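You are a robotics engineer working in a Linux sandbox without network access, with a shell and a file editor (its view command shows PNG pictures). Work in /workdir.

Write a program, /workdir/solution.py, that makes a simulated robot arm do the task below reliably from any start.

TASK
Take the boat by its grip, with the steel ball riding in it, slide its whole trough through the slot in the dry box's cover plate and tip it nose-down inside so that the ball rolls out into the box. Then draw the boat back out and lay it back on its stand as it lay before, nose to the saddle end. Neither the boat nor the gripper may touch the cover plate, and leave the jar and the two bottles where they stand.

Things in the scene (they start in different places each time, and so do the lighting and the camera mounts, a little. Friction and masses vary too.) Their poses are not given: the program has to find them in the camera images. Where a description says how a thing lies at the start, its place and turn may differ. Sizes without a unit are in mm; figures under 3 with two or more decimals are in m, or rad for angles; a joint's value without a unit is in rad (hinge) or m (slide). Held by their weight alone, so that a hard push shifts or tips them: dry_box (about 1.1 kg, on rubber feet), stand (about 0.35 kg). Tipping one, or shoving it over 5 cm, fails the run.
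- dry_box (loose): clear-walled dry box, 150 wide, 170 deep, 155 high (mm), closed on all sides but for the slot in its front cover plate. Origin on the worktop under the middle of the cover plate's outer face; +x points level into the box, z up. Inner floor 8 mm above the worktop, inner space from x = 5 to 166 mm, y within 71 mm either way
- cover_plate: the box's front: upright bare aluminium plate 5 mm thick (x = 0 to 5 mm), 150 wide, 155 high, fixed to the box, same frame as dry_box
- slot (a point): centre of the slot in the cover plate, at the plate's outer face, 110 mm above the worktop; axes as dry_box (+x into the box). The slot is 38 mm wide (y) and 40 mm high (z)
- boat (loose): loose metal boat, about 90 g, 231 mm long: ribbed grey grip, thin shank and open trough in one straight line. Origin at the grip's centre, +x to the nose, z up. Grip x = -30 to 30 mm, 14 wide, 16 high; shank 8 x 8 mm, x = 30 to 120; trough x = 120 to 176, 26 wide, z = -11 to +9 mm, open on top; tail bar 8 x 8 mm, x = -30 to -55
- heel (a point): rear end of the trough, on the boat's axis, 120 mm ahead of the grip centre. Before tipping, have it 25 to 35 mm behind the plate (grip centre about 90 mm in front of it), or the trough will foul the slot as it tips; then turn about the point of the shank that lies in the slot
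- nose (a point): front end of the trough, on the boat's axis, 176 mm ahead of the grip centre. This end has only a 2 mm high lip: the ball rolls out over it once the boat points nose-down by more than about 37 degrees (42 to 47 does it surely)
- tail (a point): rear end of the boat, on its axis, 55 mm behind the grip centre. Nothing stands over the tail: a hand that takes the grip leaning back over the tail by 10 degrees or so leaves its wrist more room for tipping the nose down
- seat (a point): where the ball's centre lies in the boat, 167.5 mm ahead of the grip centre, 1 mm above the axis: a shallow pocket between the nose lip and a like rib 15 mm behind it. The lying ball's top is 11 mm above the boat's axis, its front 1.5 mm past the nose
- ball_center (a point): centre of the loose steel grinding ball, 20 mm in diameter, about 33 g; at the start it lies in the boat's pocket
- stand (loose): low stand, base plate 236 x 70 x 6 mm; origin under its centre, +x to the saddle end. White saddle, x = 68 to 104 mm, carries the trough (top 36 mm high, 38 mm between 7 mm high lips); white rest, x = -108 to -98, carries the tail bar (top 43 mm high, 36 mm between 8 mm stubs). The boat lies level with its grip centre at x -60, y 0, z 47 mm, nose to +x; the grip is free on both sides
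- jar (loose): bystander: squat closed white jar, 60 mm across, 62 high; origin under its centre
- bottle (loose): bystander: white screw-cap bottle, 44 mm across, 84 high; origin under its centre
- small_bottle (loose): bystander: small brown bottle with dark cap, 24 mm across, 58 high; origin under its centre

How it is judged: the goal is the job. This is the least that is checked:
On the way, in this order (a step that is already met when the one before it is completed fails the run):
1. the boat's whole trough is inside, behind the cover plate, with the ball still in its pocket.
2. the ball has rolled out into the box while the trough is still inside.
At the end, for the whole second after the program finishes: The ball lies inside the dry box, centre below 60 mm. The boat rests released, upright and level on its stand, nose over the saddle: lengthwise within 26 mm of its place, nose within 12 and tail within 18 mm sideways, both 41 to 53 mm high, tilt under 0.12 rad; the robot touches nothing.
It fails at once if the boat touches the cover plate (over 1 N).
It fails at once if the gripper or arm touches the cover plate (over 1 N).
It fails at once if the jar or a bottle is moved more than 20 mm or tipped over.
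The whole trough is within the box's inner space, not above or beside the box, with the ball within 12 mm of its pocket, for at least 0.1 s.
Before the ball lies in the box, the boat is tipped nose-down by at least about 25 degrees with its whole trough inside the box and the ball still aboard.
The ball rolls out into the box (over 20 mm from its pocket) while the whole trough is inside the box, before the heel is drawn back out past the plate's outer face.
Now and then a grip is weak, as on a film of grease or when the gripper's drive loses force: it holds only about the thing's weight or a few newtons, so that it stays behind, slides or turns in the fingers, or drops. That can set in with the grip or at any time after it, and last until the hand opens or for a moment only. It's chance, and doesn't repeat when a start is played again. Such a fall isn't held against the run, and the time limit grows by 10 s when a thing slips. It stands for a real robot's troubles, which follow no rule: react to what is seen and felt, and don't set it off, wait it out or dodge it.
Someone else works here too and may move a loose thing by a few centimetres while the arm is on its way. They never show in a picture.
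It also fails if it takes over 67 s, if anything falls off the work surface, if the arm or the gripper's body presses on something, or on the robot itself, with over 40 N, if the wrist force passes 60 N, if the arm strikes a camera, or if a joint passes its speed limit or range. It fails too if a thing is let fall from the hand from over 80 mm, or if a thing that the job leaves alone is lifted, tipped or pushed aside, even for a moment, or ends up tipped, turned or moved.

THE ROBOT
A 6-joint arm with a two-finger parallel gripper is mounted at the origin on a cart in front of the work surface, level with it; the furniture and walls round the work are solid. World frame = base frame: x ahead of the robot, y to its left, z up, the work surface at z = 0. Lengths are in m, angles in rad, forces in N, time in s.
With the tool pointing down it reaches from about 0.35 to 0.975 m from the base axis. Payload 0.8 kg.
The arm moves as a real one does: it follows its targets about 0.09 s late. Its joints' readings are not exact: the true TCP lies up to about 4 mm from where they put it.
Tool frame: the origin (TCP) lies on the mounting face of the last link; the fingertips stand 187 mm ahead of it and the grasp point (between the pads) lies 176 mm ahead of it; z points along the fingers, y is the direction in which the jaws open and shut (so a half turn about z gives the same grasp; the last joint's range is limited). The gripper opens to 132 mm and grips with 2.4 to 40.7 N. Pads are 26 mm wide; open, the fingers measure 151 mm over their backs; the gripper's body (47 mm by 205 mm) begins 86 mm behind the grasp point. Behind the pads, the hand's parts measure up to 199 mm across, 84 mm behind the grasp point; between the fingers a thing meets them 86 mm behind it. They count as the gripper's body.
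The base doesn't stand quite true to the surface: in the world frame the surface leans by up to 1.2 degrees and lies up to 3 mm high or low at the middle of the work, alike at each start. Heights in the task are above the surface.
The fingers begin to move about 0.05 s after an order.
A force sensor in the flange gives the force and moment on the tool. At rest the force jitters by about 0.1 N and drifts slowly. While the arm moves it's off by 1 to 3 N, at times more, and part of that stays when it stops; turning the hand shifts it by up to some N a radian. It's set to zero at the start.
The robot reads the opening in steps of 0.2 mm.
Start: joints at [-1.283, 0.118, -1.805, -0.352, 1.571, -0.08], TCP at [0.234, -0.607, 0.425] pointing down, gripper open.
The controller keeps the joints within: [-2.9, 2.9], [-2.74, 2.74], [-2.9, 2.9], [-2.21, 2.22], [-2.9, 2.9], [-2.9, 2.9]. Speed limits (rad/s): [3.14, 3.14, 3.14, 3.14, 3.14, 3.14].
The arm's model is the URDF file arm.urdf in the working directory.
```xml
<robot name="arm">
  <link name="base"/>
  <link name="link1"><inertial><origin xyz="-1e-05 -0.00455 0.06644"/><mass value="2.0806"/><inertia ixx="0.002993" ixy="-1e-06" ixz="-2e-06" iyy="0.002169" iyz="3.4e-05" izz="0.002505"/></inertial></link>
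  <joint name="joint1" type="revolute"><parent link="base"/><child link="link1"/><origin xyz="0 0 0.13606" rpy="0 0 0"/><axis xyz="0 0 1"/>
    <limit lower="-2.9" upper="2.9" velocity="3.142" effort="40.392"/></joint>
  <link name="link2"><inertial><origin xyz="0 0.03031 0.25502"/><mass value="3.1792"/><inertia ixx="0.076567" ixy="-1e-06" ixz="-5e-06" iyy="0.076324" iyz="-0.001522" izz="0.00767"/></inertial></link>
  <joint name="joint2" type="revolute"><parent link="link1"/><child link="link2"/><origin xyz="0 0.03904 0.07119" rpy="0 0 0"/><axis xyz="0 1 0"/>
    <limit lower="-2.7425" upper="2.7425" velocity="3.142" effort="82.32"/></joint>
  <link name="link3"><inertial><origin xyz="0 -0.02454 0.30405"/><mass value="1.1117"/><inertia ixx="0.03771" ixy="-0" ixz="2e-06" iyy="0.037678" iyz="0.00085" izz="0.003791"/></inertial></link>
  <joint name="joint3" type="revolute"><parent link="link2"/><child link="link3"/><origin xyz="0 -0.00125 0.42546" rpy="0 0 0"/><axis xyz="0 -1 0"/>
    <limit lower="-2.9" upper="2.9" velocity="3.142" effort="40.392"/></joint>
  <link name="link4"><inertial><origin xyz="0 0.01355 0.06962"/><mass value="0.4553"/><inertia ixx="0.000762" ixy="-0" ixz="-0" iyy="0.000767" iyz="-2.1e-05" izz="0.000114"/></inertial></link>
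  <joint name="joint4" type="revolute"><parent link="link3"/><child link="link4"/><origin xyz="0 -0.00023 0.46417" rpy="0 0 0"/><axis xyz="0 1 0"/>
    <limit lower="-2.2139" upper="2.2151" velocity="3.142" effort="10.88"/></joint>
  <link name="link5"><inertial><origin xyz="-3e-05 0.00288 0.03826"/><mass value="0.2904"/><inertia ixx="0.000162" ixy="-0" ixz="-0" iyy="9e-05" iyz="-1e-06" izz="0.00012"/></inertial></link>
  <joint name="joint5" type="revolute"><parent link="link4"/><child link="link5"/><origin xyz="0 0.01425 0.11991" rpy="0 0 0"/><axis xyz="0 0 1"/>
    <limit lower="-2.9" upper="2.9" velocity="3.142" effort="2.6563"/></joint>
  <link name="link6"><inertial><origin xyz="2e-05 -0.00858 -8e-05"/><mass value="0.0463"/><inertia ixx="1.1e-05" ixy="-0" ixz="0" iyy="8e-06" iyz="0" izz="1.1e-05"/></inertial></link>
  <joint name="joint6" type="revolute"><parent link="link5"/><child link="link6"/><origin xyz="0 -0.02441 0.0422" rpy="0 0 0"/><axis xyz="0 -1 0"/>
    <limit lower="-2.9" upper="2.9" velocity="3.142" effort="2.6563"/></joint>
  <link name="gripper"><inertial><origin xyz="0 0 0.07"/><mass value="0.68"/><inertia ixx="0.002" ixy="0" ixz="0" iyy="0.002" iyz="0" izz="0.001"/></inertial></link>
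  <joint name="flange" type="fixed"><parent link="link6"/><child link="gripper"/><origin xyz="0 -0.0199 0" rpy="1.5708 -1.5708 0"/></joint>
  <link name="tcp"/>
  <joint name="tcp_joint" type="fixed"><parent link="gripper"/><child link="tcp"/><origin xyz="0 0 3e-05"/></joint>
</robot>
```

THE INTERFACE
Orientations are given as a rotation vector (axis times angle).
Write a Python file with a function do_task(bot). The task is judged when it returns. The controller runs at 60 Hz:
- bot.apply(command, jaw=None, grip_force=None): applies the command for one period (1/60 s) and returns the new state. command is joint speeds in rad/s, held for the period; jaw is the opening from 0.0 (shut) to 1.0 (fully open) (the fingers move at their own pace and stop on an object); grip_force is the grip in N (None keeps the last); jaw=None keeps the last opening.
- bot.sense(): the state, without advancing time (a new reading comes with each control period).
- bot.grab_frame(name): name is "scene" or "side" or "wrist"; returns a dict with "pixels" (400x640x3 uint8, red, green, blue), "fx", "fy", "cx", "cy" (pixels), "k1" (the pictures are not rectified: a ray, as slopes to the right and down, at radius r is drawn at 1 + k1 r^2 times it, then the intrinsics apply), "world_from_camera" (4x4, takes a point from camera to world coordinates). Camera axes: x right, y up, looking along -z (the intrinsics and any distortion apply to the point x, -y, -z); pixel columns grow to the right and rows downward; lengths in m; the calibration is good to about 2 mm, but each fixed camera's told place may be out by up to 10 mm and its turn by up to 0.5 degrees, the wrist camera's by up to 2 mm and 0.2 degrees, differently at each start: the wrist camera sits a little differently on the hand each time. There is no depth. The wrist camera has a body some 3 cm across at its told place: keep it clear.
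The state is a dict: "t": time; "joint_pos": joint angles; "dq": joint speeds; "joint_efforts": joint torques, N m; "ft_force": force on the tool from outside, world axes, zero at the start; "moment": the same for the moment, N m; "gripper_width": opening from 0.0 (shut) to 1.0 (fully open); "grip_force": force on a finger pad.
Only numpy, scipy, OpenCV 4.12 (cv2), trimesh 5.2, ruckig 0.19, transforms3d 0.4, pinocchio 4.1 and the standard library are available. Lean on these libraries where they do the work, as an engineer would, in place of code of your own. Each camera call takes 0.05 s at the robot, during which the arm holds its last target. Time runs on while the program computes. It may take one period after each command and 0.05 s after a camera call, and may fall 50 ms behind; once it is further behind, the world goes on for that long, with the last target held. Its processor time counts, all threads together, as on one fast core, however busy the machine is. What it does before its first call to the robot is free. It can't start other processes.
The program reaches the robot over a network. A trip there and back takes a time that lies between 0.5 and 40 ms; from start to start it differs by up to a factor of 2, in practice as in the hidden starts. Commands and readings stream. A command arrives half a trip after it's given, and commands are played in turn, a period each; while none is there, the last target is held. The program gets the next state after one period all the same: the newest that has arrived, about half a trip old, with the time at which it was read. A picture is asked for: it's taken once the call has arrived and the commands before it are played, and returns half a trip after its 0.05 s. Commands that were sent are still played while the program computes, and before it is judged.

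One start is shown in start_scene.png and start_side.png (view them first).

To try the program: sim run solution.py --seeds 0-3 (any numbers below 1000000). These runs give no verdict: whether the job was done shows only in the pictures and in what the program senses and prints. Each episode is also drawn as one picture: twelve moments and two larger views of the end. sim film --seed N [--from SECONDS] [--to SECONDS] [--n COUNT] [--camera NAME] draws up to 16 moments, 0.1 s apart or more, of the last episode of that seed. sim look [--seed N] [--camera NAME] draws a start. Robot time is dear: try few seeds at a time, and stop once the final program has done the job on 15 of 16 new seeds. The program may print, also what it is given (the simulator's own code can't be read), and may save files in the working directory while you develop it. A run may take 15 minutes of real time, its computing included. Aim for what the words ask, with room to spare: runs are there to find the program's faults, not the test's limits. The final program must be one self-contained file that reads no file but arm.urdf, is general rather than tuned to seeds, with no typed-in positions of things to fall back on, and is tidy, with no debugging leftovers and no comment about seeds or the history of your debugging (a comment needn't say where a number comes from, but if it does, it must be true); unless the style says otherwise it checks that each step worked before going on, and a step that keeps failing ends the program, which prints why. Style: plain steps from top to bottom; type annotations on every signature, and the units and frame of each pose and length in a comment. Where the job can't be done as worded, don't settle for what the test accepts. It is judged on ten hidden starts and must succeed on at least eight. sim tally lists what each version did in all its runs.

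View /workdir/start_scene.png

View /workdir/start_side.png

```bash
cd /workdir; ls -la; sim --help; sim run --help; sim look --help; sim film --help; nproc; python3 -V; pip list 2>/dev/null
```

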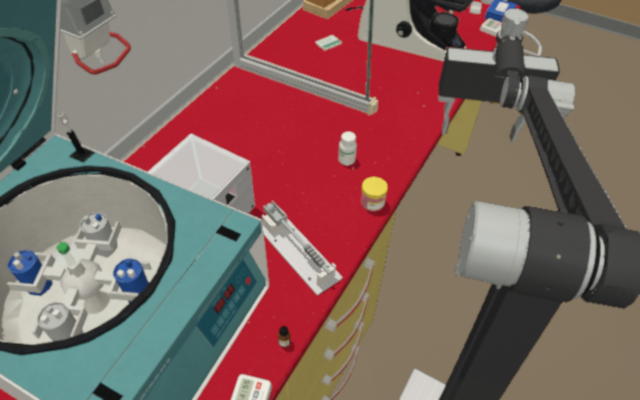

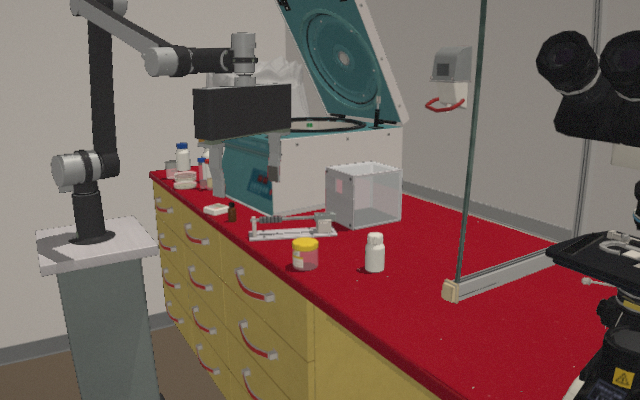

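```text
total 696
drwxr-xr-x  3 agent agent   4096 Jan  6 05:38 .
drwxr-xr-x 23 root  root    4096 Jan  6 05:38 ..
-rw-r--r--  1 agent agent   3026 Jan  1  1970 arm.urdf
drwxr-xr-x  2 agent agent   4096 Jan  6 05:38 pics
-rw-r--r--  1 agent agent 291159 Jan  1  1970 start_scene.png
-rw-r--r--  1 agent agent 400975 Jan  1  1970 start_side.png
usage: sim [-h] {run,look,film,tally} ...

positional arguments:
  {run,look,film,tally}

options:
  -h, --help            show this help message and exit
usage: sim run [-h] [--seeds SEEDS] [--film] program

positional arguments:
  program

options:
  -h, --help     show this help message and exit
  --seeds SEEDS
  --film
usage: sim look [-h] [--seed SEED] [--camera CAMERA]

options:
  -h, --help       show this help message and exit
  --seed SEED
  --camera CAMERA
usage: sim film [-h] [--seed SEED] [--from START] [--to STOP] [--n N]
                [--camera CAMERA]

options:
  -h, --help       show this help message and exit
  --seed SEED
  --from START
  --to STOP
  --n N
  --camera CAMERA
4
Python 3.13.15
```

```bash
cd /workdir; for s in 1 2 3 4; do sim look --seed $s; done; sim look --seed 1 --camera wrist; ls pics; sim tally; python3 -c "import cv2, scipy, pinocchio, ruckig, matplotlib"
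```

```text
picture: /workdir/pics/look_1.png
picture: /workdir/pics/look_2.png
picture: /workdir/pics/look_3.png
picture: /workdir/pics/look_4.png
picture: /workdir/pics/look_5.png
look_1.png
look_2.png
look_3.png
look_4.png
look_5.png
no runs yet
Traceback (most recent call last):
  File "<string>", line 1, in <module>
    import cv2, scipy, pinocchio, ruckig, matplotlib
ModuleNotFoundError: No module named 'matplotlib'
```

View /workdir/pics/look_1.png

View /workdir/pics/look_2.png

View /workdir/pics/look_3.png

View /workdir/pics/look_4.png

View /workdir/pics/look_5.png

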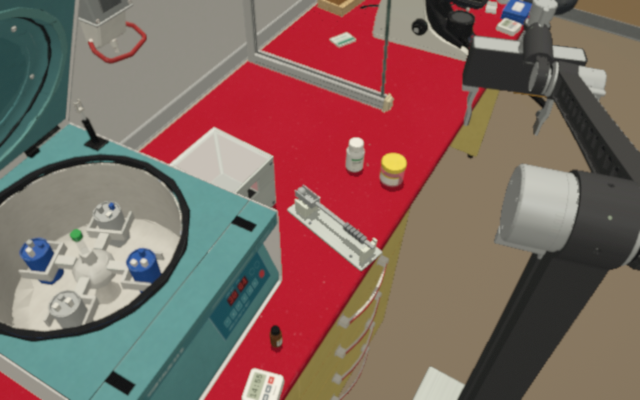

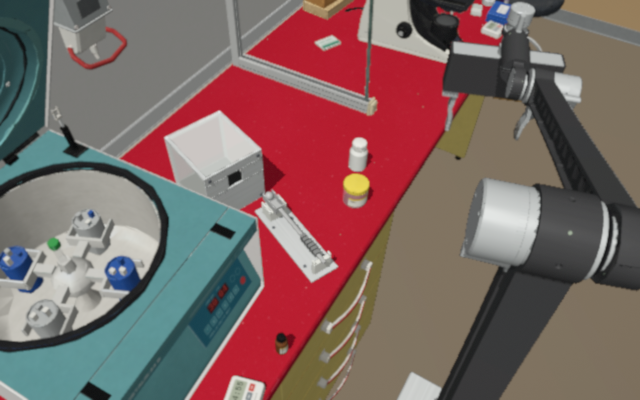

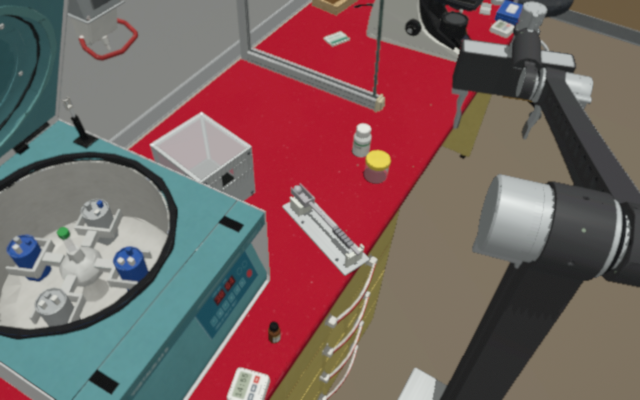

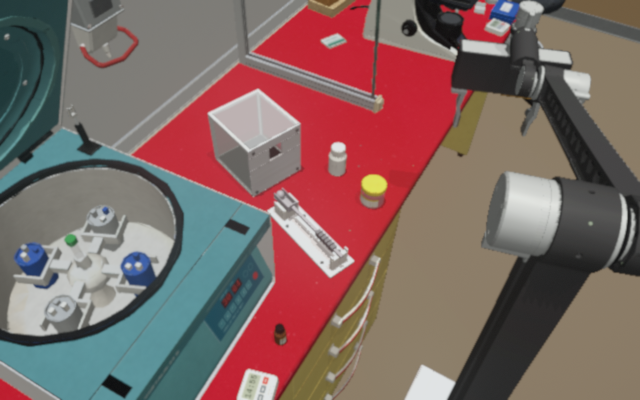

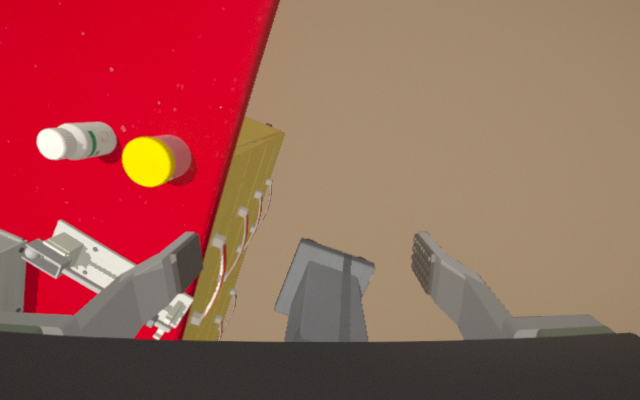

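```bash
cd /workdir; mkdir -p dev; cat > dev/p0.py <<'E'
import numpy as np, pickle, time
def do_task(bot):
    s=bot.sense(); print(s)
    out={'s':s}
    for n in ['scene','side','wrist']:
        f=bot.grab_frame(n); out[n]=f
        print(n,{k:v for k,v in f.items() if k!='pixels'}, bot.sense()['t'])
    pickle.dump(out,open('/workdir/dev/p0.pkl','wb'))
E
sim run dev/p0.py --seeds 1; ls dev pics
```

```text
seed 1: ran (1.45 s)
  peaks (forces smoothed over 0.04 s; joint_speed as a share of its limit): {'wrist_N': 0.03, 'joint_speed': 0.0}
  printed:
    {'t': 0.0, 'joint_pos': array([-1.28808186,  0.11820518, -1.80554484, -0.33703904,  1.56802519,
           -0.08017294]), 'dq': array([-0.00219005, -0.00177367,  0.00204283, -0.00148936,  0.01227402,
            0.00120566]), 'joint_efforts': array([ 1.17113613e-01, -1.91018360e+01,  1.51114488e+01, -1.78863802e+00,
            1.78460216e-02,  1.44198225e-02]), 'ft_force': array([0., 0., 0.]), 'moment': array([0.00535276, 0.0035683 , 0.00201698]), 'grip_force': 0.0, 'gripper_width': 0.9992897083270363}
    scene {'fx': 523.7669503589552, 'fy': 523.7669503589552, 'cx': 303.39629535491036, 'cy': 198.57655274982784, 'k1': -0.03771361746841368, 'world_from_camera': array([[-0.84450145,  0.40744314, -0.34757356,  0.14317705],
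           [-0.53555033, -0.6403379 ,  0.55059352,  0.31383448],
           [ 0.00177103,  0.65112016,  0.75897259,  0.95115363],
           [ 0.        ,  0.        ,  0.        ,  1.        ]])} 0.05
    side {'fx': 512.936217843677, 'fy': 512.936217843677, 'cx': 313.73724864320957, 'cy': 205.9966193372327, 'k1': -0.15043966807772693, 'world_from_camera': array([[ 0.85661801,  0.16930376, -0.48738262, -0.12235512],
           [-0.51574894,  0.25453583, -0.81805534, -1.42499751],
           [-0.01444351,  0.95212801,  0.30535822,  0.47021139],
           [ 0.        ,  0.        ,  0.        ,  1.        ]])} 0.1
    wrist {'fx': 290.28840304894555, 'fy': 290.28840304894555, 'cx': 325.33671178550856, 'cy': 202.1169348016726, 'k1': -0.05210466381166713, 'world_from_camera': array([[-0.93472407,  0.3400117 ,  0.10335841,  0.24578759],
           [-0.35536839, -0.89598347, -0.26632111, -0.68285126],
           [ 0.00205514, -0.28566706,  0.95832672,  0.40228079],
           [ 0.        ,  0.        ,  0.        ,  1.        ]])} 0.15
1 run
dev:
p0.pkl
p0.py

pics:
look_1.png
look_2.png
look_3.png
look_4.png
look_5.png
```

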